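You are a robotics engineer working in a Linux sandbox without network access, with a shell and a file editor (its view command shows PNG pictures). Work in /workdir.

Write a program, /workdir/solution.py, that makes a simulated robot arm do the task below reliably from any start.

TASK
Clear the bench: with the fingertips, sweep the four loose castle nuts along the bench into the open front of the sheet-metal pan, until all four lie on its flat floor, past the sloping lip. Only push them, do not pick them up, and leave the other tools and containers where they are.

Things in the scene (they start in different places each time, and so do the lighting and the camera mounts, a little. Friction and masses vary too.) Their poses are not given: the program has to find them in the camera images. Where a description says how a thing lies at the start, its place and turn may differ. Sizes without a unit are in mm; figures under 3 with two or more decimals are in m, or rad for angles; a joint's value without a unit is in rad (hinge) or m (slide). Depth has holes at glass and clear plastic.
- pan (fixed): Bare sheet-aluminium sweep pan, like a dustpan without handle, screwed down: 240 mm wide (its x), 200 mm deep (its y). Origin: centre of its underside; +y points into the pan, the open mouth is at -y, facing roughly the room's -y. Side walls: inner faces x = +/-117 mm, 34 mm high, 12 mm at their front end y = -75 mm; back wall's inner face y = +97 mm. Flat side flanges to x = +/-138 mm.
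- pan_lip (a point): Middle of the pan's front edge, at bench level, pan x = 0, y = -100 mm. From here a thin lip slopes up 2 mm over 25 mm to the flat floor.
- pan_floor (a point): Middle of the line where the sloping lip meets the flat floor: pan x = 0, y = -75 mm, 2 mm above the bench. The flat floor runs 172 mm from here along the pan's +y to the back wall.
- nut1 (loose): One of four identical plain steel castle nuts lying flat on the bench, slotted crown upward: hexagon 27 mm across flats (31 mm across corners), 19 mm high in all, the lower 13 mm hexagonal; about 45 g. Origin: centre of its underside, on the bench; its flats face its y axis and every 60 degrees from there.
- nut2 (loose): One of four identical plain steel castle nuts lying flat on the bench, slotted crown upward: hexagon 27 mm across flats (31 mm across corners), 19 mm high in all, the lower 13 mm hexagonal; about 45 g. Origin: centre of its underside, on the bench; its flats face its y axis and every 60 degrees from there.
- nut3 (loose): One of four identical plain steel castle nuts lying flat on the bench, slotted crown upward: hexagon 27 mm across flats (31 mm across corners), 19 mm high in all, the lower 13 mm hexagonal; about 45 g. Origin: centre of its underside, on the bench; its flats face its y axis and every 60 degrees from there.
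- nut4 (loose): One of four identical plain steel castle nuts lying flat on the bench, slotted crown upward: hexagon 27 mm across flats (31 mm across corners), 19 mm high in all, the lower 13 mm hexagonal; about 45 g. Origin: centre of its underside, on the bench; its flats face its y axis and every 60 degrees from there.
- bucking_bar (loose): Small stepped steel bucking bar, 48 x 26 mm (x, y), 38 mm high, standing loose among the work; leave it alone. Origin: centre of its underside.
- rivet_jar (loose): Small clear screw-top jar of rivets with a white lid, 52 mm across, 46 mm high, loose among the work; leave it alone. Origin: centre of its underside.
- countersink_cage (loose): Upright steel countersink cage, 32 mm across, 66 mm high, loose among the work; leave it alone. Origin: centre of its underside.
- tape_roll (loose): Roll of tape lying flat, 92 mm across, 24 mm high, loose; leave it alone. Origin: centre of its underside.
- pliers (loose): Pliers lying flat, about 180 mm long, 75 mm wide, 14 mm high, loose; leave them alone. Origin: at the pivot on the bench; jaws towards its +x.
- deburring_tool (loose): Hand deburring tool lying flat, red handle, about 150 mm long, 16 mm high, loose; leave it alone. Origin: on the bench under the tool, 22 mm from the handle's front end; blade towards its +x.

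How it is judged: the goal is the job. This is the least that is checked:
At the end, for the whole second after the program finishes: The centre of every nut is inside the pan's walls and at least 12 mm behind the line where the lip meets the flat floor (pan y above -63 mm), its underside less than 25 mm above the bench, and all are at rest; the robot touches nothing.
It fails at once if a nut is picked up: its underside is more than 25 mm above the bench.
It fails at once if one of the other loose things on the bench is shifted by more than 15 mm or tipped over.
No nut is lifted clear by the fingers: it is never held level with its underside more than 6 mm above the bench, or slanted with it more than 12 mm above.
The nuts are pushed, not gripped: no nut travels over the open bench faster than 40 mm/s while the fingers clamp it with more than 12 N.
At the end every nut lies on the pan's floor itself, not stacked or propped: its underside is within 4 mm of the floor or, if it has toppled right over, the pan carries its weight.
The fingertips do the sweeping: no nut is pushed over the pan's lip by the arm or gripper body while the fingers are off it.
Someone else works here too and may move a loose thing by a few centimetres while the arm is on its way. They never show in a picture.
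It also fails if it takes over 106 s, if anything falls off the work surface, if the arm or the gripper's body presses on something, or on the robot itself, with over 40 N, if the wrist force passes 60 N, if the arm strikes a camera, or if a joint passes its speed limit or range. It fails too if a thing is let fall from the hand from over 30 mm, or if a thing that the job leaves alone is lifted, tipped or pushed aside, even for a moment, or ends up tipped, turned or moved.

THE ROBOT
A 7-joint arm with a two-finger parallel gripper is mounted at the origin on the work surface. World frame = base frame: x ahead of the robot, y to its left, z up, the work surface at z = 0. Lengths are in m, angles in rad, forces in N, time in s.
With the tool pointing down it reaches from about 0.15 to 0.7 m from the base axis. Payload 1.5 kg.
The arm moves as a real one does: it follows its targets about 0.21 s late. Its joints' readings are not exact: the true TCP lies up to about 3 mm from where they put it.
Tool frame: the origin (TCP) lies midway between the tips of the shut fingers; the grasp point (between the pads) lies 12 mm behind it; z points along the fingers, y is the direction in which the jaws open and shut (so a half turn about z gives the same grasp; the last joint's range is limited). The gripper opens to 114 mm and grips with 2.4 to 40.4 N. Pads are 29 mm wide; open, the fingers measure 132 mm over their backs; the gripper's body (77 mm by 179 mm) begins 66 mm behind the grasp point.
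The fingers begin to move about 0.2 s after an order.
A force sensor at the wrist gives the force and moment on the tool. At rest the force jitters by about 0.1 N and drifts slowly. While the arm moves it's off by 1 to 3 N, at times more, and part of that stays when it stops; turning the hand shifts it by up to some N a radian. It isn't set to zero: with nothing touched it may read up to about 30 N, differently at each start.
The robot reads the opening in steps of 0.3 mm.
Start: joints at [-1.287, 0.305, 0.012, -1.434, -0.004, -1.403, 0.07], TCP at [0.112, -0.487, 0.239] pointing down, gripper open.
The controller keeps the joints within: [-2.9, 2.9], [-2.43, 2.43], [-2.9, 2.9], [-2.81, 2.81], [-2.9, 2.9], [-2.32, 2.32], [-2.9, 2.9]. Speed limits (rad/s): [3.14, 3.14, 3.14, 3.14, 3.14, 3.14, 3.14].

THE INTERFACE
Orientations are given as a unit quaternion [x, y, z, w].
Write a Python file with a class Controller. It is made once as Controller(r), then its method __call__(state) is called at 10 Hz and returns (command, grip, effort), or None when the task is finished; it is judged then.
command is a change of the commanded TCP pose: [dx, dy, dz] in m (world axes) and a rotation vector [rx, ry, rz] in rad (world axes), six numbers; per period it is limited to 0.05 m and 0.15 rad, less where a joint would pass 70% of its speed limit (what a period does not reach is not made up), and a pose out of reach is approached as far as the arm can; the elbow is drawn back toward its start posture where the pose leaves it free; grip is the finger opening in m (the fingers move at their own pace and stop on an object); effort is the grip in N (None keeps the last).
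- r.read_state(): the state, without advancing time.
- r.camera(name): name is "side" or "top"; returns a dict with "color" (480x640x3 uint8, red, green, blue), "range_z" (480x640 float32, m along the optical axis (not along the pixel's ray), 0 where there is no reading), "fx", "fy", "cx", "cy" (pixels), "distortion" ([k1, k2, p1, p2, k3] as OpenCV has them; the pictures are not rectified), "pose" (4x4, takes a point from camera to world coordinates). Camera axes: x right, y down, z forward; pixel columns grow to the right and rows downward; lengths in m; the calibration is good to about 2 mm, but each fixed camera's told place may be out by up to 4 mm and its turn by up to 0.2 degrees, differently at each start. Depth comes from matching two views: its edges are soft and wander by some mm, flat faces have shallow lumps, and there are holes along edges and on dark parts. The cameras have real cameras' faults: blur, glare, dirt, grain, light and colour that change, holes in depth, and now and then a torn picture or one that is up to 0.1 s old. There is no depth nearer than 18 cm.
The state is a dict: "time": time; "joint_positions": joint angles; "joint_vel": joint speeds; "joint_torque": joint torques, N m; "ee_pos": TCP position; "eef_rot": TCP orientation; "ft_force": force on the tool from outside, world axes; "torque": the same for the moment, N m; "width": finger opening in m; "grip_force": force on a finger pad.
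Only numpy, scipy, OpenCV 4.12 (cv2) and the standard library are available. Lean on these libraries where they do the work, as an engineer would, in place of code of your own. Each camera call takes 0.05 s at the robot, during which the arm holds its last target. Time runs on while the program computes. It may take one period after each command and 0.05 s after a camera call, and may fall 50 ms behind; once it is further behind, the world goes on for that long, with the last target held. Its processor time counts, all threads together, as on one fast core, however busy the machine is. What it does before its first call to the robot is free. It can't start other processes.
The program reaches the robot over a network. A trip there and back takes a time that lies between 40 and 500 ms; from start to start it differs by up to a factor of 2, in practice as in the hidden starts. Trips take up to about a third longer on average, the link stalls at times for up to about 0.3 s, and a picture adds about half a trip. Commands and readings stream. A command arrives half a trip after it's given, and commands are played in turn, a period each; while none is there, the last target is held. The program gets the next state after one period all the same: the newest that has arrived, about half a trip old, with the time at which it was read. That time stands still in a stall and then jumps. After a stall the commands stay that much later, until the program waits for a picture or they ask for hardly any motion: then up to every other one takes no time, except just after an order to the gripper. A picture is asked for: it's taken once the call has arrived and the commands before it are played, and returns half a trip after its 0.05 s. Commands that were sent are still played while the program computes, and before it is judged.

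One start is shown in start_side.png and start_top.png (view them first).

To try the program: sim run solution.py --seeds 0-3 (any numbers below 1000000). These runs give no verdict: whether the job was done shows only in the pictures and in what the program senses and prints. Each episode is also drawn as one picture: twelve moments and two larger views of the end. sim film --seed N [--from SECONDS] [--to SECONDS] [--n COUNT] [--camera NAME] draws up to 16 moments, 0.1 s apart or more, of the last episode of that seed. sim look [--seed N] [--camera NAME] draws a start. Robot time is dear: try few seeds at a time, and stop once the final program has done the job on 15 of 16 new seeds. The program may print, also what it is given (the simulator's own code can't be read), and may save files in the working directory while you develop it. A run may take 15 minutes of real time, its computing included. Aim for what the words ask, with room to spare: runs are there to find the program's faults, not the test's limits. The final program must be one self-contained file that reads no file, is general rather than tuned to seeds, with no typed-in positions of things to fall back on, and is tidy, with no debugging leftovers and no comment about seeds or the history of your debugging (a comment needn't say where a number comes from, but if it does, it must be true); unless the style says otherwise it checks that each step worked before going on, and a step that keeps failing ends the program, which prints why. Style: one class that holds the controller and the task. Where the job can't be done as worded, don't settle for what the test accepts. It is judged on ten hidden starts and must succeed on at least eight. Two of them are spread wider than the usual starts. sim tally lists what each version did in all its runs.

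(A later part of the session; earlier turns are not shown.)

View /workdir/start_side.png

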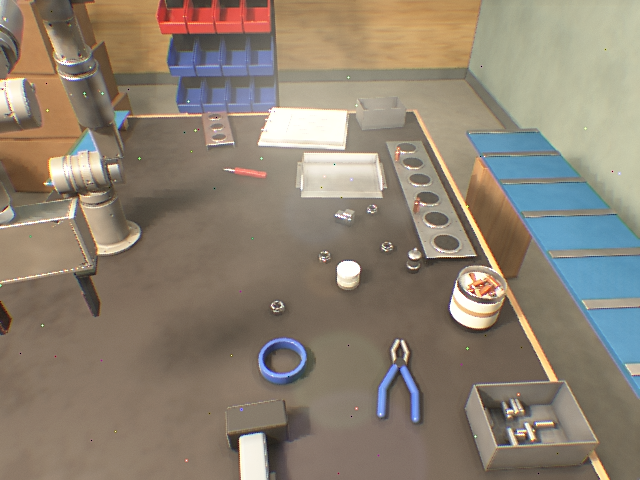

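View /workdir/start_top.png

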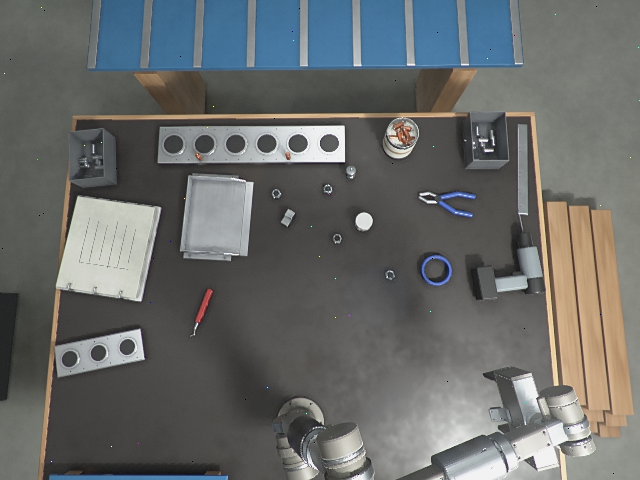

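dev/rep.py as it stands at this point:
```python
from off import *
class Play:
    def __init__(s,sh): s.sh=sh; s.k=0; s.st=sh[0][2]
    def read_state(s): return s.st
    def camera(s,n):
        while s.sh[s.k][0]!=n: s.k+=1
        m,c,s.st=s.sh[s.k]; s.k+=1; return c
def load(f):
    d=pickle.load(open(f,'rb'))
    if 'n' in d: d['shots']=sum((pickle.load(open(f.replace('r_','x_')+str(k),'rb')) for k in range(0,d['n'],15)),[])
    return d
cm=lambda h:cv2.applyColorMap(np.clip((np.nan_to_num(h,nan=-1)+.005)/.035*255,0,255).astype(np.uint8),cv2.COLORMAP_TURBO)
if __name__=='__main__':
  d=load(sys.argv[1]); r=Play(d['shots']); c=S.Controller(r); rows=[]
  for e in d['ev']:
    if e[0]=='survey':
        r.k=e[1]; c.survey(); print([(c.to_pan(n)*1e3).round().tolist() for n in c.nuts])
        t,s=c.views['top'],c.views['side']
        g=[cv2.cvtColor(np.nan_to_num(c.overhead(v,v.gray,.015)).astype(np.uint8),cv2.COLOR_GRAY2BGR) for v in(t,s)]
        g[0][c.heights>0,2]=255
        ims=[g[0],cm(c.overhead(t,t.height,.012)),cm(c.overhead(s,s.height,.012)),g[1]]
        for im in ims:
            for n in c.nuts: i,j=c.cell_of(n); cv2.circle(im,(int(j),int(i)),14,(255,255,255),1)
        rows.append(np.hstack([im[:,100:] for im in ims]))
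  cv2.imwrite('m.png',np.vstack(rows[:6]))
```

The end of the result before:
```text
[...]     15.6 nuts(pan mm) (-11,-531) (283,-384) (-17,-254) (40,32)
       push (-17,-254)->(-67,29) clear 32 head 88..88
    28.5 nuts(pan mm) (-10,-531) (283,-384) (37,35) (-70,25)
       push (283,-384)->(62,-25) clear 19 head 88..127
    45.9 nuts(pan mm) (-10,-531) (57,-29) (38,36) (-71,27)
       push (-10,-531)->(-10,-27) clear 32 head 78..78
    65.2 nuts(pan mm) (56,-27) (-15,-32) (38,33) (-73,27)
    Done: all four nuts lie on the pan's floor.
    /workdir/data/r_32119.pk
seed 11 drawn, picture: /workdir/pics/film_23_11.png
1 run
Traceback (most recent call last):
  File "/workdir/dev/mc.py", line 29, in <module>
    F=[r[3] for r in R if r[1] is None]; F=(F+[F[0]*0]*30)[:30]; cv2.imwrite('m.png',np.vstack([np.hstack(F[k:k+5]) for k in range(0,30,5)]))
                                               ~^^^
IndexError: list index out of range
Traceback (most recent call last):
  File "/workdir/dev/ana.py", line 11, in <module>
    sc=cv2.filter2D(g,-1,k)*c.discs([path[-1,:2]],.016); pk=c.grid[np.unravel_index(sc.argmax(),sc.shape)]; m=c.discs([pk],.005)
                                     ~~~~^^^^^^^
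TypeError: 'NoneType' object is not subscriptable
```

```bash
cd /workdir; cat > dev/mv.py <<'E'
from rep import *
import glob,copy
from scipy import ndimage as ni
res=[]
for f in sorted(glob.glob('data/s?.pk')):
    d=pickle.load(open(f,'rb')); c=S.Controller(Fake(d)); c.survey()
    lab,n=ni.label((c.heights>.028)&(c.grid[...,0]>.35)&(c.grid[...,0]<.79)&(abs(c.grid[...,1]+.08)<.25))
    for k in range(1,n+1):
        if (lab==k).sum()<80: continue
        p=c.grid[lab==k].mean(0).astype(float); rad=np.sqrt((lab==k).sum()/np.pi)*.002
        path=np.array([[p[0]-rad-.035,y,1.57] for y in p[1]+np.arange(-.15,.1,.012)]); c.target=np.r_[path[0,:2],0,0]
        o=[]
        for px in(0,5):
            e=copy.deepcopy(d); u,v=(int(x) for x in c.project(c.views['top'],np.r_[p,.03]))
            for t in e['top']:
                P=d['top'][2]; t['range_z']=P['range_z'].copy()
                hh=c.views['top'].height[v-13:v+14,u-13:u+14]; t['range_z'][v-13+px:v+14+px,u-13:u+14]=P['range_z'][v-13:v+14,u-13:u+14]-px*.0005
            c.robot=Fake(e); o.append(c.scene_changed(path,False))
        res.append(tuple(o))
from collections import Counter; print(Counter(res))
E
python3 dev/mv.py; awk 'length>100' solution.py; cat solution.py
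```

```text
Counter({(False, True): 22, (False, False): 1})
"""Sweep four castle nuts into the pan with the fingertips.

The fingers are held a little less than a nut's width apart and moved edge first, so a nut
settles in the notch between them and can be steered without being gripped. For each nut the
program surveys the bench, plans a curved push round the other things, checks that nothing was
moved in the meantime, pushes, and surveys again to see the result.
"""
from collections import deque
from types import SimpleNamespace

import cv2
import numpy as np
from scipy import ndimage, optimize
from scipy.spatial.transform import Rotation

PERIOD = 0.1
TIME_LIMIT = 106.0

# Things (m). The pan's sizes are in its own frame.
NUT_COUNT = 4
NUT_RADIUS = 0.016
NUT_RING = 0.011            # radius of the bright ring a nut shows from above
NUT_MAX_HEIGHT = 0.025      # whatever measures higher is not a nut
PAN_WALL_X, PAN_FLANGE_X = 0.117, 0.138
PAN_LIP_Y, PAN_FLOOR_Y, PAN_BACK_Y = -0.100, -0.075, 0.097
PAN_DONE_Y = -0.050         # a nut seen behind this line is well on the flat floor
PAN_ROWS_Y = (0.035, -0.022)  # the first two nuts go to the back row, the others in front

# Hand (m, N, rad).
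GAP, EFFORT = 0.021, 5.0
FINGER_HALF_LENGTH, FINGER_HALF_SPAN = 0.0145, GAP / 2 + 0.009
NOTCH = 0.024               # from the TCP to the centre of a nut that sits in the notch
RUN_UP = 0.017              # the fingers come down this far short of the nut
BODY_CLEAR_Z = 0.072        # the gripper's body passes over anything lower
BODY_DISCS = ((-0.066, 0.035), (0, 0.056), (0.066, 0.035))  # its outline: sideways offset, radius
BENCH_Z, PAN_Z, HOVER_Z = 0.007, 0.0085, 0.115
REACH = (0.19, 0.77)
WRIST_RANGE = 2.6           # of the hand's yaw either side of the arm's direction
FORCE_LIMIT = 10.0

# Speeds (m/s, rad/s).
TRAVEL_SPEED, LIFT_SPEED, PUSH_SPEED, SLOW_SPEED = 0.33, 0.16, 0.085, 0.045
TRAVEL_TURN, PUSH_TURN = 1.2, 0.9

# Overhead maps, indexed [x, y], cover what the arm can reach in front of it.
CELL = 0.002
MAP_ORIGIN = np.array([0.10, -0.60])
MAP_SHAPE = (390, 600)

# Push planning (m).
STEP = 0.012
STAGE = 0.17                # longest push over the open bench without a fresh look
CURVATURES = np.array([0, 1, -1, 2, -2]) / 0.07
AMPLE_CLEARANCE = 0.030
MARGINS = (0.012, 0.007, 0.003)  # least clearance, tried in this order


class Controller:
    def __init__(self, r):
        self.robot = r
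        cells = np.stack(np.indices(MAP_SHAPE), axis=-1)
        self.grid = (MAP_ORIGIN + CELL * cells).astype(np.float32)
        self.bench_planes = {}
        self.shifts = {"top": np.zeros(2), "side": np.zeros(2)}  # added to the told places
        self.views = {}         # per camera, from the last survey
        self.heights = np.zeros(MAP_SHAPE, np.float32)  # of everything but nuts and pan
        self.pan = None         # x, y, yaw
        self.nuts = []
        self.forces = deque(maxlen=15)
        self.state = self.target = None  # target: commanded x, y, z, yaw
        self.tilt = np.zeros(3)
        self.steps = self.run()

    def __call__(self, state):
        self.state = state
        self.forces.append(np.asarray(state["ft_force"]))
        command = next(self.steps, None)
        return None if command is None else (command, GAP, EFFORT)

    # ------------------------------------------------------------------ task

    def run(self):
        self.read_pose()
        try:
            yield from self.clear_bench()
            print("Done: all four nuts lie on the pan's floor.")
        except RuntimeError as error:
            print(f"Stopped: {error}.")
            yield from self.follow([self.raised()], LIFT_SPEED)
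        yield from self.wait(0.5)

    def clear_bench(self):
        self.align_cameras()
        setbacks = 0
        waiting = yield from self.count_nuts()
        while waiting:
            path = self.choose_push(waiting)
            needed = 9.0 + len(path) * STEP / PUSH_SPEED
            if self.state["time"] + needed > TIME_LIMIT:
                raise RuntimeError(f"no time left for {len(waiting)} more nut(s)")
            trouble = yield from self.push(path)
            yield from self.stand_clear()
            before, waiting = len(waiting), (yield from self.count_nuts())
            if len(waiting) < before:
                setbacks = 0
                continue
            setbacks += 1
            trouble = trouble or "the nut did not arrive in the pan"
            if setbacks == 4:
                raise RuntimeError(f"four pushes in a row failed, the last because {trouble}")
            print(f"Trying again: {trouble}.")

    def count_nuts(self):
        """Survey until all nuts are accounted for; return those not yet in the pan."""
        for attempt in range(3):
            if attempt:
                yield from self.stand_clear(0.05 * attempt)
            self.survey()
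            waiting = [nut for nut in self.nuts if not self.in_pan(nut)]
            if len(self.nuts) == NUT_COUNT or waiting:
                return waiting
        raise RuntimeError(f"only {len(self.nuts)} of the {NUT_COUNT} nuts can be seen")

    def push(self, path):
        """Push a nut along path (rows of x, y, heading). Return what went wrong, if anything."""
        poses, speeds = self.hand_poses(path)
        above = np.r_[poses[0, :2], self.travel_height(poses[0, :2]), poses[0, 3]]
        yield from self.follow([above], TRAVEL_SPEED)
        yield from self.wait(0.2)
        if self.scene_changed(path, check_nut=True):
            return "something was moved"
        self.read_pose()
        if np.linalg.norm(self.target[:3] - above[:3]) > 0.03:
            return "the hand did not reach the nut"

        near = poses[0] + [0, 0, 0.022, 0]
        landed = yield from self.follow([above, near, poses[0]],
                                        [SLOW_SPEED, LIFT_SPEED, SLOW_SPEED], guarded=True)
        if not landed:
            return "the fingers came down on something"

        trouble = yield from self.sweep(path, poses[1:], speeds[1:])
        reached = np.argmin(np.linalg.norm(poses[:, :2] - self.target[:2], axis=1))
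        released = poses[max(reached - 1, 0)] + [0, 0, 0.008, 0]
        yield from self.follow([released], PUSH_SPEED)
        return trouble

    def sweep(self, path, poses, speeds):
        """Drive the nut along the bench in stages, with a look at the way ahead before each."""
        on_bench = np.count_nonzero(self.to_pan(path[:len(poses), :2])[:, 1] < PAN_LIP_Y - 0.02)
        starts = np.linspace(0, on_bench, int(on_bench * STEP / STAGE) + 1, endpoint=False)
        starts = starts.astype(int)
        for start, stop in zip(starts, [*starts[1:], len(poses)]):
            if self.scene_changed(path[start:], check_nut=False):
                return "something was moved"
            if not (yield from self.follow(poses[start:stop], speeds[start:stop], PUSH_TURN,
                                           guarded=True)):
                return "the push met resistance"
        return None

    def stand_clear(self, further=0.0):
        """Lift the hand and take it behind the pan, where it hides little from the cameras."""
        spot = self.from_pan(np.array([-0.03, PAN_BACK_Y + 0.05 + further]))
        spot *= min(1.0, 0.6 / np.linalg.norm(spot))
        lifted = self.raised()
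        lifted[2] = max(lifted[2], self.travel_height(spot))
        direction = np.arctan2(spot[1], spot[0])
        yaw = np.clip(lifted[3], direction - WRIST_RANGE + 0.3, direction + WRIST_RANGE - 0.3)
        yield from self.follow([lifted, np.r_[spot, lifted[2] + 0.04, yaw]],
                               [LIFT_SPEED, TRAVEL_SPEED])
        yield from self.wait(0.2)

    # ---------------------------------------------------------------- motion

    def read_pose(self):
        """Take the resting hand's measured pose as the commanded one."""
        self.state = self.robot.read_state()
        position, turn = self.state["ee_pos"], Rotation.from_quat(self.state["eef_rot"])
        axis = turn.apply([1, 0, 0])
        direction = np.arctan2(position[1], position[0])
        yaw = direction + self.wrap(np.arctan2(axis[1], axis[0]) - direction)
        self.target = np.r_[position, yaw]
        self.tilt = np.cross(turn.apply([0, 0, 1]), [0, 0, -1])

    def raised(self):
        return np.r_[self.target[:2], max(self.target[2], HOVER_Z), self.target[3]]

    def travel_height(self, goal):
        """A fingertip height that clears everything on the straight way to goal."""
        line = np.linspace(self.target[:2], goal, 60)
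        nearby = cv2.dilate(self.heights, np.ones((41, 41), np.uint8))
        return max(HOVER_Z, self.lookup(nearby, line).max() + 0.03)

    def wait(self, seconds):
        for _ in range(round(seconds / PERIOD)):
            yield np.zeros(6)

    def follow(self, poses, speeds, turn_rate=TRAVEL_TURN, guarded=False):
        """Move through poses (x, y, z, yaw). If guarded, stop on contact and return False."""
        speeds = np.repeat(np.broadcast_to(speeds, len(poses)), 8)
        corners = np.vstack([self.target, poses])
        pieces = np.linspace(corners[:-1], corners[1:], 8, endpoint=False, axis=1)
        poses = np.vstack([pieces.reshape(-1, 4), corners[-1]])
        legs = np.diff(poses, axis=0)
        # Near full stretch the elbow must turn fast for a little more reach.
        radius = np.hypot(poses[:, 0], poses[:, 1])
        outward_speeds = np.interp(radius[1:], [0.6, REACH[1]], [TRAVEL_SPEED, 0.09])
        durations = np.max([np.linalg.norm(legs[:, :3], axis=1) / speeds,
                            np.abs(np.diff(radius)) / outward_speeds,
                            np.abs(legs[:, 3]) / turn_rate], axis=0)
        times = np.r_[0, np.cumsum(durations + 1e-6)]
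        ticks = np.arange(0, times[-1] + 3 * PERIOD, PERIOD) - PERIOD
        samples = np.column_stack([np.interp(ticks, times, column) for column in poses.T])
        samples = ndimage.uniform_filter1d(samples, 3, axis=0, mode="nearest")
        for sample in np.vstack([samples[1:], poses[-1]]):
            jump = self.forces[-1] - np.median(self.forces, axis=0)
            if guarded and np.linalg.norm(jump) > FORCE_LIMIT:
                return False
            change, self.target = sample - self.target, sample
            levelling, self.tilt = 0.5 * self.tilt, 0.5 * self.tilt
            yield np.r_[change[:3], levelling + [0, 0, change[3]]]
        return True

    def hand_poses(self, path):
        """The hand's poses and speeds for a nut's path, as far as the wrist can turn along."""
        ahead = self.unit(path[:, 2])
        tips = path[:, :2] - NOTCH * ahead
        tips = np.vstack([tips[0] - RUN_UP * ahead[0], tips])
        headings = np.r_[path[0, 2], path[:, 2]]
        directions = np.arctan2(tips[:, 1], tips[:, 0])

        def usable(yaws):
            return int(np.cumprod(np.abs(yaws - directions) < WRIST_RANGE).sum())

        yaws = max((headings + half_turns * np.pi for half_turns in range(-3, 3)),
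                   key=lambda yaws: (usable(yaws), -abs(yaws[0] - self.target[3])))
        depth = self.to_pan(tips)[:, 1]
        z = np.interp(depth, [PAN_LIP_Y - 0.03, PAN_LIP_Y], [BENCH_Z, PAN_Z])
        z[:2] += [0.003, 0.0015]  # the hand sags for a moment when the shoulder reverses
        at_lip = np.abs(depth + NOTCH + NUT_RADIUS - PAN_LIP_Y - 0.005) < 0.02
        speeds = np.where(at_lip | (np.arange(len(z)) < 3), SLOW_SPEED, PUSH_SPEED)
        count = usable(yaws)
        return np.column_stack([tips, z, yaws])[:count], speeds[:count]

    # -------------------------------------------------------------- planning

    def choose_push(self, waiting):
        """The path of the nut nearest the pan among those with the most room."""
        waiting = sorted(waiting, key=lambda nut: -self.to_pan(nut)[1])
        row = PAN_ROWS_Y[0] if len(waiting) > 2 else PAN_ROWS_Y[1]
        for margin in MARGINS:
            for nut in waiting:
                path = self.plan(nut, row, margin)
                if path is not None:
                    return path
        raise RuntimeError("no nut can be pushed to the pan without touching something else")

    def room_around(self, nut):
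        """Maps of the distance to the nearest obstacle: for nut and fingers, and for the body."""
        x, y = np.moveaxis(self.to_pan(self.grid), -1, 0)
        outer = np.where(y > PAN_FLOOR_Y, PAN_FLANGE_X, PAN_WALL_X + 0.004)
        pan = (np.abs(x) < outer) & (y > PAN_LIP_Y) & (y < PAN_BACK_Y + 0.004)
        blocked = (self.heights > 0) | (pan & ((np.abs(x) > PAN_WALL_X) | (y > PAN_BACK_Y)))
        blocked |= self.discs([other for other in self.nuts if other is not nut], NUT_RADIUS)
        return [CELL * cv2.distanceTransform((~mask).astype(np.uint8), cv2.DIST_L2, 5)
                for mask in (blocked, self.heights > BODY_CLEAR_Z)]

    def hand_clearance(self, room, tips, headings):
        """Distance from the hand, with its TCP at tips, to obstacles or the end of its reach."""
        ahead, left = self.unit(headings), self.unit(headings + np.pi / 2)
        outline = [tips + a * FINGER_HALF_LENGTH * ahead + b * FINGER_HALF_SPAN * left
                   for a, b in ((1, 1), (1, -1), (0, 1), (0, -1), (-1, 1), (-1, 0), (-1, -1))]
        fingers = self.lookup(room[0], np.stack(outline)).min(axis=0)
        body = [self.lookup(room[1], tips + offset * left) - size for offset, size in BODY_DISCS]
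        radius = np.linalg.norm(tips, axis=-1)
        return np.min([fingers, *body, radius - REACH[0], REACH[1] - radius], axis=0)

    def plan(self, nut, row, margin):
        """Hybrid A* over the nut's place and heading, expanded in batches. None if no way."""
        room = self.room_around(nut)
        nut_margin = min(margin, float(self.lookup(room[0], nut)) - NUT_RADIUS - CELL)
        inward = self.pan[2] + np.pi / 2

        def crowding(clearance):
            return np.clip(1 - clearance / AMPLE_CLEARANCE, 0, None) ** 2

        # A node is x, y, heading, cost so far, estimated total cost, index of its parent.
        headings = inward + np.radians(np.arange(-180, 180, 10))
        landing = np.min([self.hand_clearance(room, nut - back * self.unit(headings), headings)
                          for back in (NOTCH, NOTCH + RUN_UP)], axis=0)
        cost = 0.4 * crowding(landing)
        frontier = np.column_stack([np.tile(nut, (len(cost), 1)), headings, cost, cost,
                                    np.full(len(cost), -1)])[landing >= margin]
        best = np.full((MAP_SHAPE[0] // 3 + 1) * (MAP_SHAPE[1] // 3 + 1) * 36, np.inf)
        expanded, count = [], 0
        while len(frontier) and count < 120000:
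            order = np.argpartition(frontier[:, 4], min(500, len(frontier) - 1))
            batch, frontier = frontier[order[:500]], frontier[order[500:]]
            x, y = self.to_pan(batch[:, :2]).T
            arrived = ((y > row - STEP / 2) & (y < PAN_BACK_Y) & (np.abs(x) < 0.075)
< truncated lines 302-323 >
...p.clip(np.abs(x) - 0.075, 0, None), y - PAN_LIP_Y)
            to_go = np.where(inside, np.abs(row - y), to_mouth + row - PAN_LIP_Y)
            children = np.column_stack([place, heading, cost, cost + 1.15 * to_go, count + parent])
            children = children[(hand >= margin) & (own >= nut_margin)]
            expanded.append(batch)
            count += len(batch)

            children = children[np.argsort(children[:, 3])]
            i, j = self.cell_of(children[:, :2])
            sector = np.round((children[:, 2] - inward) * 18 / np.pi).astype(int) % 36
            keys, first = np.unique((i // 3 * (MAP_SHAPE[1] // 3 + 1) + j // 3) * 36 + sector,
                                    return_index=True)
            better = children[first, 3] < best[keys] - 0.002
            best[keys[better]] = children[first[better], 3]
            frontier = np.vstack([frontier, children[first[better]]])
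        return None

    # ------------------------------------------------------------ perception

    def look(self, name, frames=1):
        """Per pixel of one camera: brightness, world point, height, and what the arm hides."""
        shots = [self.robot.camera(name) for _ in range(frames)]
        self.state = self.robot.read_state()
        shot = shots[0]
        matrix = np.array([[shot["fx"], 0, shot["cx"]], [0, shot["fy"], shot["cy"]], [0, 0, 1]])
        distortion = np.asarray(shot["distortion"], float)
        ranges = np.stack([s["range_z"] for s in shots])
        depth = ranges.sum(axis=0) / np.maximum((ranges > 0).sum(axis=0), 1).astype(np.float32)
        gray = np.mean([cv2.cvtColor(s["color"], cv2.COLOR_RGB2GRAY) for s in shots],
                       axis=0, dtype=np.float32)
        if distortion.any():
            maps = cv2.initUndistortRectifyMap(matrix, distortion, None, matrix,
                                               depth.shape[::-1], cv2.CV_32FC1)
            depth = cv2.remap(depth, *maps, cv2.INTER_NEAREST)
            gray = cv2.remap(gray, *maps, cv2.INTER_LINEAR)

        pose = np.array(shot["pose"], float)
        pose[:2, 3] += self.shifts[name]
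        v, u = np.indices(depth.shape, np.float32)
        points = cv2.transform(np.dstack([u * depth, v * depth, depth]),
                               np.c_[pose[:3, :3] @ np.linalg.inv(matrix), pose[:3, 3]])
        valid = depth > 0
        if name not in self.bench_planes:
            self.bench_planes[name] = self.fit_bench(points[valid])
        a, b, c = self.bench_planes[name]
        height = (points[..., 2] - a * points[..., 0] - b * points[..., 1] - c).astype(np.float32)

        tcp = self.state["ee_pos"]
        off_axis = np.hypot(points[..., 0] - tcp[0], points[..., 1] - tcp[1])
        arm = valid & ((height > 0.15) | ((off_axis < 0.13) & (height > tcp[2] + 0.068)))
        arm = cv2.morphologyEx(arm.astype(np.uint8), cv2.MORPH_OPEN, np.ones((2, 2), np.uint8))
        view = SimpleNamespace(gray=gray, points=points, pose=pose, matrix=matrix, name=name)
        corners = [(x, y, z) for x in (-0.025, 0.025) for y in (-0.025, 0.025) for z in (0, 0.1)]
        fingers = np.column_stack(self.project(view, tcp + np.array(corners)))
        cv2.fillConvexPoly(arm, cv2.convexHull(fingers.round().astype(np.int32)), 1)
        view.hidden = cv2.dilate(arm, np.ones((13, 13), np.uint8)) > 0
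        view.height = self.blur(np.where(valid & ~view.hidden, height.clip(-0.01), np.nan), 0.8)
        view.height[view.hidden] = np.nan
        view.valid = valid & ~view.hidden
        return view

    def fit_bench(self, points):
        """The bench as this camera measures it: z = a x + b y + c."""
        points = points[::7]
        radius = np.hypot(points[:, 0], points[:, 1])
        points = points[(points[:, 0] > MAP_ORIGIN[0]) & (radius < REACH[1])
                        & (np.abs(points[:, 2]) < 0.02)].astype(float)
        if len(points) < 500:
            raise RuntimeError("a camera does not see the bench")
        design = np.c_[points[:, :2], np.ones(len(points))]
        keep = np.ones(len(points), bool)
        for tolerance in (0.008, 0.006, 0.005, 0.005):
            plane = np.linalg.lstsq(design[keep], points[keep, 2], rcond=None)[0]
            keep = np.abs(points[:, 2] - design @ plane) < tolerance
        return plane

    def project(self, view, points):
        """Pixel columns and rows of points given with their height above the bench."""
        a, b, c = self.bench_planes[view.name]
        points = points + (a * points[..., :1] + b * points[..., 1:2] + c) * np.array([0, 0, 1])
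        rays = (points - view.pose[:3, 3]) @ (view.pose[:3, :3] @ view.matrix.T)
        return [(rays[..., k] / rays[..., 2]).astype(np.float32) for k in (0, 1)]

    def overhead(self, view, image, z):
        """The image laid on the map as if all it shows were at height z."""
        points = np.dstack([self.grid, np.full(MAP_SHAPE, z, np.float32)])
        return cv2.remap(image, *self.project(view, points), cv2.INTER_LINEAR,
                         borderValue=float("nan"))

    def standing(self, view, floor):
        """Map of the heights above floor, each entered where its point really is."""
        chosen = view.valid & (view.height > floor)
        heights = np.zeros(MAP_SHAPE, np.float32)
        np.maximum.at(heights, self.cell_of(view.points[chosen][:, :2]), view.height[chosen])
        heights[[0, -1]] = heights[:, [0, -1]] = 0
        return cv2.morphologyEx(heights, cv2.MORPH_CLOSE, np.ones((5, 5), np.uint8))

    def align_cameras(self):
        """Each camera's told place is a few mm out: make the two agree halfway on the nuts."""
        self.survey()
        side = self.views["side"]
        heights = self.blur(self.overhead(side, side.height, 0.012), 2)
        offsets = []
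        for nut in self.nuts:
            near = self.discs([nut], 0.024)
            peak = heights[near].max()
            if 0.007 < peak < 0.02:
                weights = (heights[near] - peak / 2).clip(0)
                offsets.append(np.average(self.grid[near], axis=0, weights=weights) - nut)
        if len(offsets) >= 2:
            half = np.median(offsets, axis=0) / 2
            self.shifts = {"top": half, "side": -half}
            self.pan[:2] += half

    def survey(self):
        """Find the pan, the nuts and the obstacles."""
        top, side = self.look("top", 2), self.look("side")
        self.views = {"top": top, "side": side}
        from_top, from_side = (self.overhead(v, v.height, 0.012) for v in (top, side))
        tall = self.standing(top, 0.014)
        unseen = np.isnan(from_top)
        tall = np.where(unseen, np.maximum(tall, self.standing(side, NUT_MAX_HEIGHT)), tall)
        if self.pan is None:
            self.pan = self.find_pan(tall)

        x, y = np.moveaxis(self.to_pan(self.grid), -1, 0)
        pan = (np.abs(x) < PAN_FLANGE_X) & (y > PAN_LIP_Y) & (y < PAN_BACK_Y + 0.02)
        walls = pan & (y > PAN_FLOOR_Y - 0.008) & ((np.abs(x) > PAN_WALL_X - 0.014)
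                                                   | (y > PAN_BACK_Y - 0.018))
        tall[walls] = 0
        # Each camera may raise the other's reading only a little: it may be looking at
        # something that stands in front.
        low = (np.fmin(from_top, from_side + 0.004) + np.fmin(from_side, from_top + 0.004)) / 2
        low = np.where(walls, 0, np.nan_to_num(low)).astype(np.float32)
        self.nuts = self.find_nuts(top, low, tall)

        low = cv2.GaussianBlur(low, (0, 0), 1.0)
        low[(low < 0.0065) | pan | unseen | self.grow(tall > NUT_MAX_HEIGHT, 0.012)] = 0
        heights = np.maximum(tall, cv2.dilate(low, np.ones((3, 3), np.uint8)))
        heights[(heights < NUT_MAX_HEIGHT) & (pan | self.discs(self.nuts, 0.026))] = 0
        labels, _ = ndimage.label(heights > 0)
        heights[np.bincount(labels.ravel())[labels] < 40] = 0
        hidden = self.overhead(top, top.hidden.astype(np.float32), 0.012) > 0
        self.heights = np.where(hidden, np.maximum(self.heights, heights), heights)

    def find_pan(self, tall):
        """Fit the U of the pan's three walls to the map of standing things."""
        along, across = np.linspace(-0.04, 0.095, 28), np.linspace(-0.115, 0.115, 46)

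        def outline(out):
            x = np.full_like(along, PAN_WALL_X + 0.0015 + out)
            back = np.full_like(across, PAN_BACK_Y + 0.0015 + out)
            return np.vstack([np.c_[x, along], np.c_[-x, along], np.c_[across, back]])

        shape = np.vstack([outline(0), outline(-0.02), outline(0.02)])
        weights = np.repeat([1, -0.7, -0.3], len(shape) // 3) / (len(shape) // 3)
        ridge = cv2.GaussianBlur(((tall > 0) & (tall < 0.05)).astype(np.float32), (0, 0), 2.0)

        def placed(pose):
            return shape @ self.rotation(pose[2]).T + pose[:2]

        def misfit(pose):
            cells = (placed(pose) - MAP_ORIGIN) / CELL
            return -weights @ ndimage.map_coordinates(ridge, cells.T, order=1)

        coarse, guesses = np.ascontiguousarray(ridge[::2, ::2]), []
        for yaw in np.radians(np.arange(-45, 46, 3)):
            kernel = np.zeros((101, 101), np.float32)
            cells = np.round(placed([0, 0, yaw]) / (2 * CELL)).astype(int) + 50
            np.add.at(kernel, tuple(cells.T), weights)
            score = cv2.filter2D(coarse, -1, kernel, borderType=cv2.BORDER_CONSTANT)
            cell = np.unravel_index(score.argmax(), score.shape)
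            guesses.append(np.r_[MAP_ORIGIN + 2 * CELL * np.array(cell), yaw])
        guess = min(guesses, key=misfit)
        simplex = guess + np.vstack([np.zeros(3), np.diag([0.003, 0.003, 0.02])])
        fit = optimize.minimize(misfit, guess, method="Nelder-Mead",
                                options={"initial_simplex": simplex})
        if fit.fun > -0.25:
            raise RuntimeError("the pan cannot be found")
        return fit.x

    def find_nuts(self, top, low, tall):
        """Nuts are low bumps that show a ring from above, lie in the pan, or stand alone."""
        beside_tall = self.grow(tall > NUT_MAX_HEIGHT, 0.008)
        smooth = cv2.GaussianBlur(low, (0, 0), 2.5)
        bump = smooth - self.blur(np.where(beside_tall, 0, low.clip(None, 0.008)), 12)
        bump[beside_tall | (smooth > 0.02)] = 0
        radius = CELL * np.hypot(*np.mgrid[-9:10, -9:10])
        ring = np.exp(-0.5 * ((radius - NUT_RING) / 0.0025) ** 2).astype(np.float32)
        gray = np.nan_to_num(self.overhead(top, top.gray, 0.015))
        likeness = np.pad(cv2.matchTemplate(gray, ring, cv2.TM_CCOEFF_NORMED), 9)
        x, y = np.moveaxis(self.to_pan(self.grid), -1, 0)
        floor = (np.abs(x) < PAN_WALL_X - 0.014) & (y > PAN_LIP_Y) & (y < PAN_BACK_Y - 0.02)
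        rim = cv2.circle(np.zeros((29, 29), np.uint8), (14, 14), 14, 1)
        alone = (smooth - cv2.dilate(smooth, rim) > 0.005) & ~self.grow(self.heights > 0, 0.004)
        alone &= np.isfinite(self.overhead(top, top.height, 0.012))

        likeness *= bump > 0.0025
        surest_first = ((likeness, 0.72), (bump * floor, 0.007), (likeness, 0.6),
                        (bump * alone, 0.007))
        nuts = []
        for score, least in surest_first:
            score[self.discs(nuts, 0.024)] = 0
            while len(nuts) < NUT_COUNT and score.max() > least:
                peak = self.grid[np.unravel_index(score.argmax(), MAP_SHAPE)]
                crest = self.discs([peak], 0.008)
                weights = (score[crest] - 0.7 * score.max()).clip(0)
                nuts.append(np.average(self.grid[crest], axis=0, weights=weights).astype(float))
                score[self.discs([peak], 0.024)] = 0
        return nuts

    def scene_changed(self, path, check_nut):
        """Has something come near the path since the survey, or has its nut left its place?"""
        corridor = self.discs(np.vstack([path[:, :2], self.target[:2]]), 0.055)
        corridor &= ~self.discs([path[0, :2], self.target[:2]], 0.034)
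        for name, before in self.views.items():
            now = self.look(name)
            known = np.where(np.isnan(before.height), 1.0, before.height).astype(np.float32)
            rise = self.blur(now.height - cv2.dilate(known, np.ones((5, 5), np.uint8)), 1.0)
            new = now.points[now.valid & (rise > 0.008)]
            if self.lookup(corridor, new[:, :2]).sum() >= 8:
                return True
            if check_nut and self.nut_gone(path[0, :2], before, now):
                return True
        return False

    def nut_gone(self, nut, before, now):
        """Does the nut's place look different, or lower, than it did? False if it is hidden."""
        u, v = (int(round(float(k))) for k in self.project(now, np.r_[nut, 0.012]))
        patch, wider = np.s_[v - 6:v + 7, u - 6:u + 7], np.s_[v - 7:v + 8, u - 7:u + 8]
        if before.hidden[v, u] or now.hidden[v, u]:
            return False
        match = cv2.matchTemplate(now.gray[wider], before.gray[patch], cv2.TM_CCOEFF_NORMED).max()
        drop = self.blur(before.height[patch] - now.height[patch], 2.5)[6, 6]
        return bool(match < 0.5 or drop > 0.006)

    # -------------------------------------------------------------- geometry

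    def to_pan(self, points):
        return (points - self.pan[:2]) @ self.rotation(self.pan[2])

    def from_pan(self, points):
        return points @ self.rotation(self.pan[2]).T + self.pan[:2]

    def in_pan(self, nut):
        x, y = self.to_pan(nut)
        return abs(x) < PAN_WALL_X and PAN_DONE_Y < y < PAN_BACK_Y

    def lookup(self, grid_map, points):
        return grid_map[self.cell_of(points)]

    def discs(self, centres, radius):
        mask = np.zeros(MAP_SHAPE, np.uint8)
        for centre in centres:
            i, j = self.cell_of(centre)
            cv2.circle(mask, (int(j), int(i)), round(radius / CELL), 1, -1)
        return mask > 0

    @staticmethod
    def cell_of(points):
        cells = np.round((points - MAP_ORIGIN) / CELL).astype(int)
        return tuple(np.clip(cells[..., k], 0, MAP_SHAPE[k] - 1) for k in (0, 1))

    @staticmethod
    def grow(mask, distance):
        size = 2 * round(distance / CELL) + 1
        disc = cv2.getStructuringElement(cv2.MORPH_ELLIPSE, (size, size))
        return cv2.dilate(mask.astype(np.uint8), disc) > 0

    @staticmethod
    def blur(image, sigma):
        """Gaussian blur that skips NaNs, and leaves NaN where little is known."""
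        known = np.isfinite(image)
        total = cv2.GaussianBlur(np.where(known, image, 0).astype(np.float32), (0, 0), sigma)
        weight = cv2.GaussianBlur(known.astype(np.float32), (0, 0), sigma)
        return total / np.where(weight > 0.25, weight, np.float32("nan"))

    @staticmethod
    def rotation(angle):
        return np.array([[np.cos(angle), -np.sin(angle)], [np.sin(angle), np.cos(angle)]])

    @staticmethod
    def unit(angle):
        return np.stack([np.cos(angle), np.sin(angle)], axis=-1)

    @staticmethod
    def wrap(angle):
        return (angle + np.pi) % (2 * np.pi) - np.pi
```

```bash
cd /workdir; python3 - <<'E'
s=open('solution.py').read()
def rep(a,b):
    global s
    assert s.count(a)==1,a
    s=s.replace(a,b)
rep("(np.abs(x) < 0.075)","(np.abs(x) < PAN_ROW_X)")
rep("np.abs(x) - 0.075","np.abs(x) - PAN_ROW_X")
rep("the others in front\n","the others in front\nPAN_ROW_X = 0.075           # half the length of a row\n")
rep('''            return "the hand did not reach the nut"
''','''            return "the hand did not reach the nut"
        if abs(self.state["width"] - GAP) > 0.003:
            return "the fingers did not form the notch"
''')
rep('''            print("Done: all four nuts lie on the pan's floor.")
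''','''            depth = min(self.to_pan(nut)[1] for nut in self.nuts) - PAN_FLOOR_Y
            print(f"Done: all four nuts are in the pan, {1000 * depth:.0f} mm or more past the lip.")
''')
rep('''{1000 * depth:.0f} mm or more past the lip.")''','''at least {1e3 * depth:.0f} mm past the lip.")''')
open('solution.py','w').write(s)
E
awk 'length>100' solution.py; sim run solution.py --seeds 100-107
```

```text
            print(f"Done: all four nuts are in the pan, at least {1e3 * depth:.0f} mm past the lip.")
seed 100: ran (61.0 s, 0.82 s of it while the program computed)
  peaks (forces smoothed over 0.04 s; joint_speed as a share of its limit): {'wrist_N': 2.18, 'joint_speed': 0.27}
  printed:
    Done: all four nuts are in the pan, at least 47 mm past the lip.
seed 101: ran (61.22 s, 0.8 s of it while the program computed)
  peaks (forces smoothed over 0.04 s; joint_speed as a share of its limit): {'wrist_N': 2.11, 'joint_speed': 0.49}
  printed:
    Done: all four nuts are in the pan, at least 44 mm past the lip.
seed 102: ran (60.65 s, 0.78 s of it while the program computed)
  peaks (forces smoothed over 0.04 s; joint_speed as a share of its limit): {'wrist_N': 1.8, 'joint_speed': 0.55}; upsets: ['nut1 was moved 26 mm at 4.0 s']
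  printed:
    Done: all four nuts are in the pan, at least 43 mm past the lip.
seed 103: ran (72.13 s, 0.88 s of it while the program computed)
  peaks (forces smoothed over 0.04 s; joint_speed as a share of its limit): {'wrist_N': 3.19, 'joint_speed': 0.34}; upsets: ['nut1 was moved 18 mm at 5.0 s']
  printed:
    Done: all four nuts are in the pan, at least 54 mm past the lip.
seed 104: ran (64.95 s, 0.86 s of it while the program computed)
  peaks (forces smoothed over 0.04 s; joint_speed as a share of its limit): {'wrist_N': 2.45, 'joint_speed': 0.41}
  printed:
    Done: all four nuts are in the pan, at least 44 mm past the lip.
seed 105: ran (69.76 s, 0.81 s of it while the program computed)
  peaks (forces smoothed over 0.04 s; joint_speed as a share of its limit): {'wrist_N': 2.11, 'joint_speed': 0.3}; upsets: ['nut1 was moved 29 mm at 36.3 s']
  printed:
    Done: all four nuts are in the pan, at least 50 mm past the lip.
seed 106: ran (76.13 s, 0.88 s of it while the program computed)
  peaks (forces smoothed over 0.04 s; joint_speed as a share of its limit): {'wrist_N': 1.58, 'joint_speed': 0.24}
  printed:
    Done: all four nuts are in the pan, at least 43 mm past the lip.
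seed 107: ran (66.39 s, 0.83 s of it while the program computed)
  peaks (forces smoothed over 0.04 s; joint_speed as a share of its limit): {'wrist_N': 2.73, 'joint_speed': 0.51}
  printed:
    Done: all four nuts are in the pan, at least 43 mm past the lip.
seed 100 drawn, picture: /workdir/pics/film_31_100.png
seed 101 drawn, picture: /workdir/pics/film_31_101.png
seed 102 drawn, picture: /workdir/pics/film_31_102.png
seed 103 drawn, picture: /workdir/pics/film_31_103.png
seed 104 drawn, picture: /workdir/pics/film_31_104.png
seed 105 drawn, picture: /workdir/pics/film_31_105.png
seed 106 drawn, picture: /workdir/pics/film_31_106.png
seed 107 drawn, picture: /workdir/pics/film_31_107.png
8 run
```

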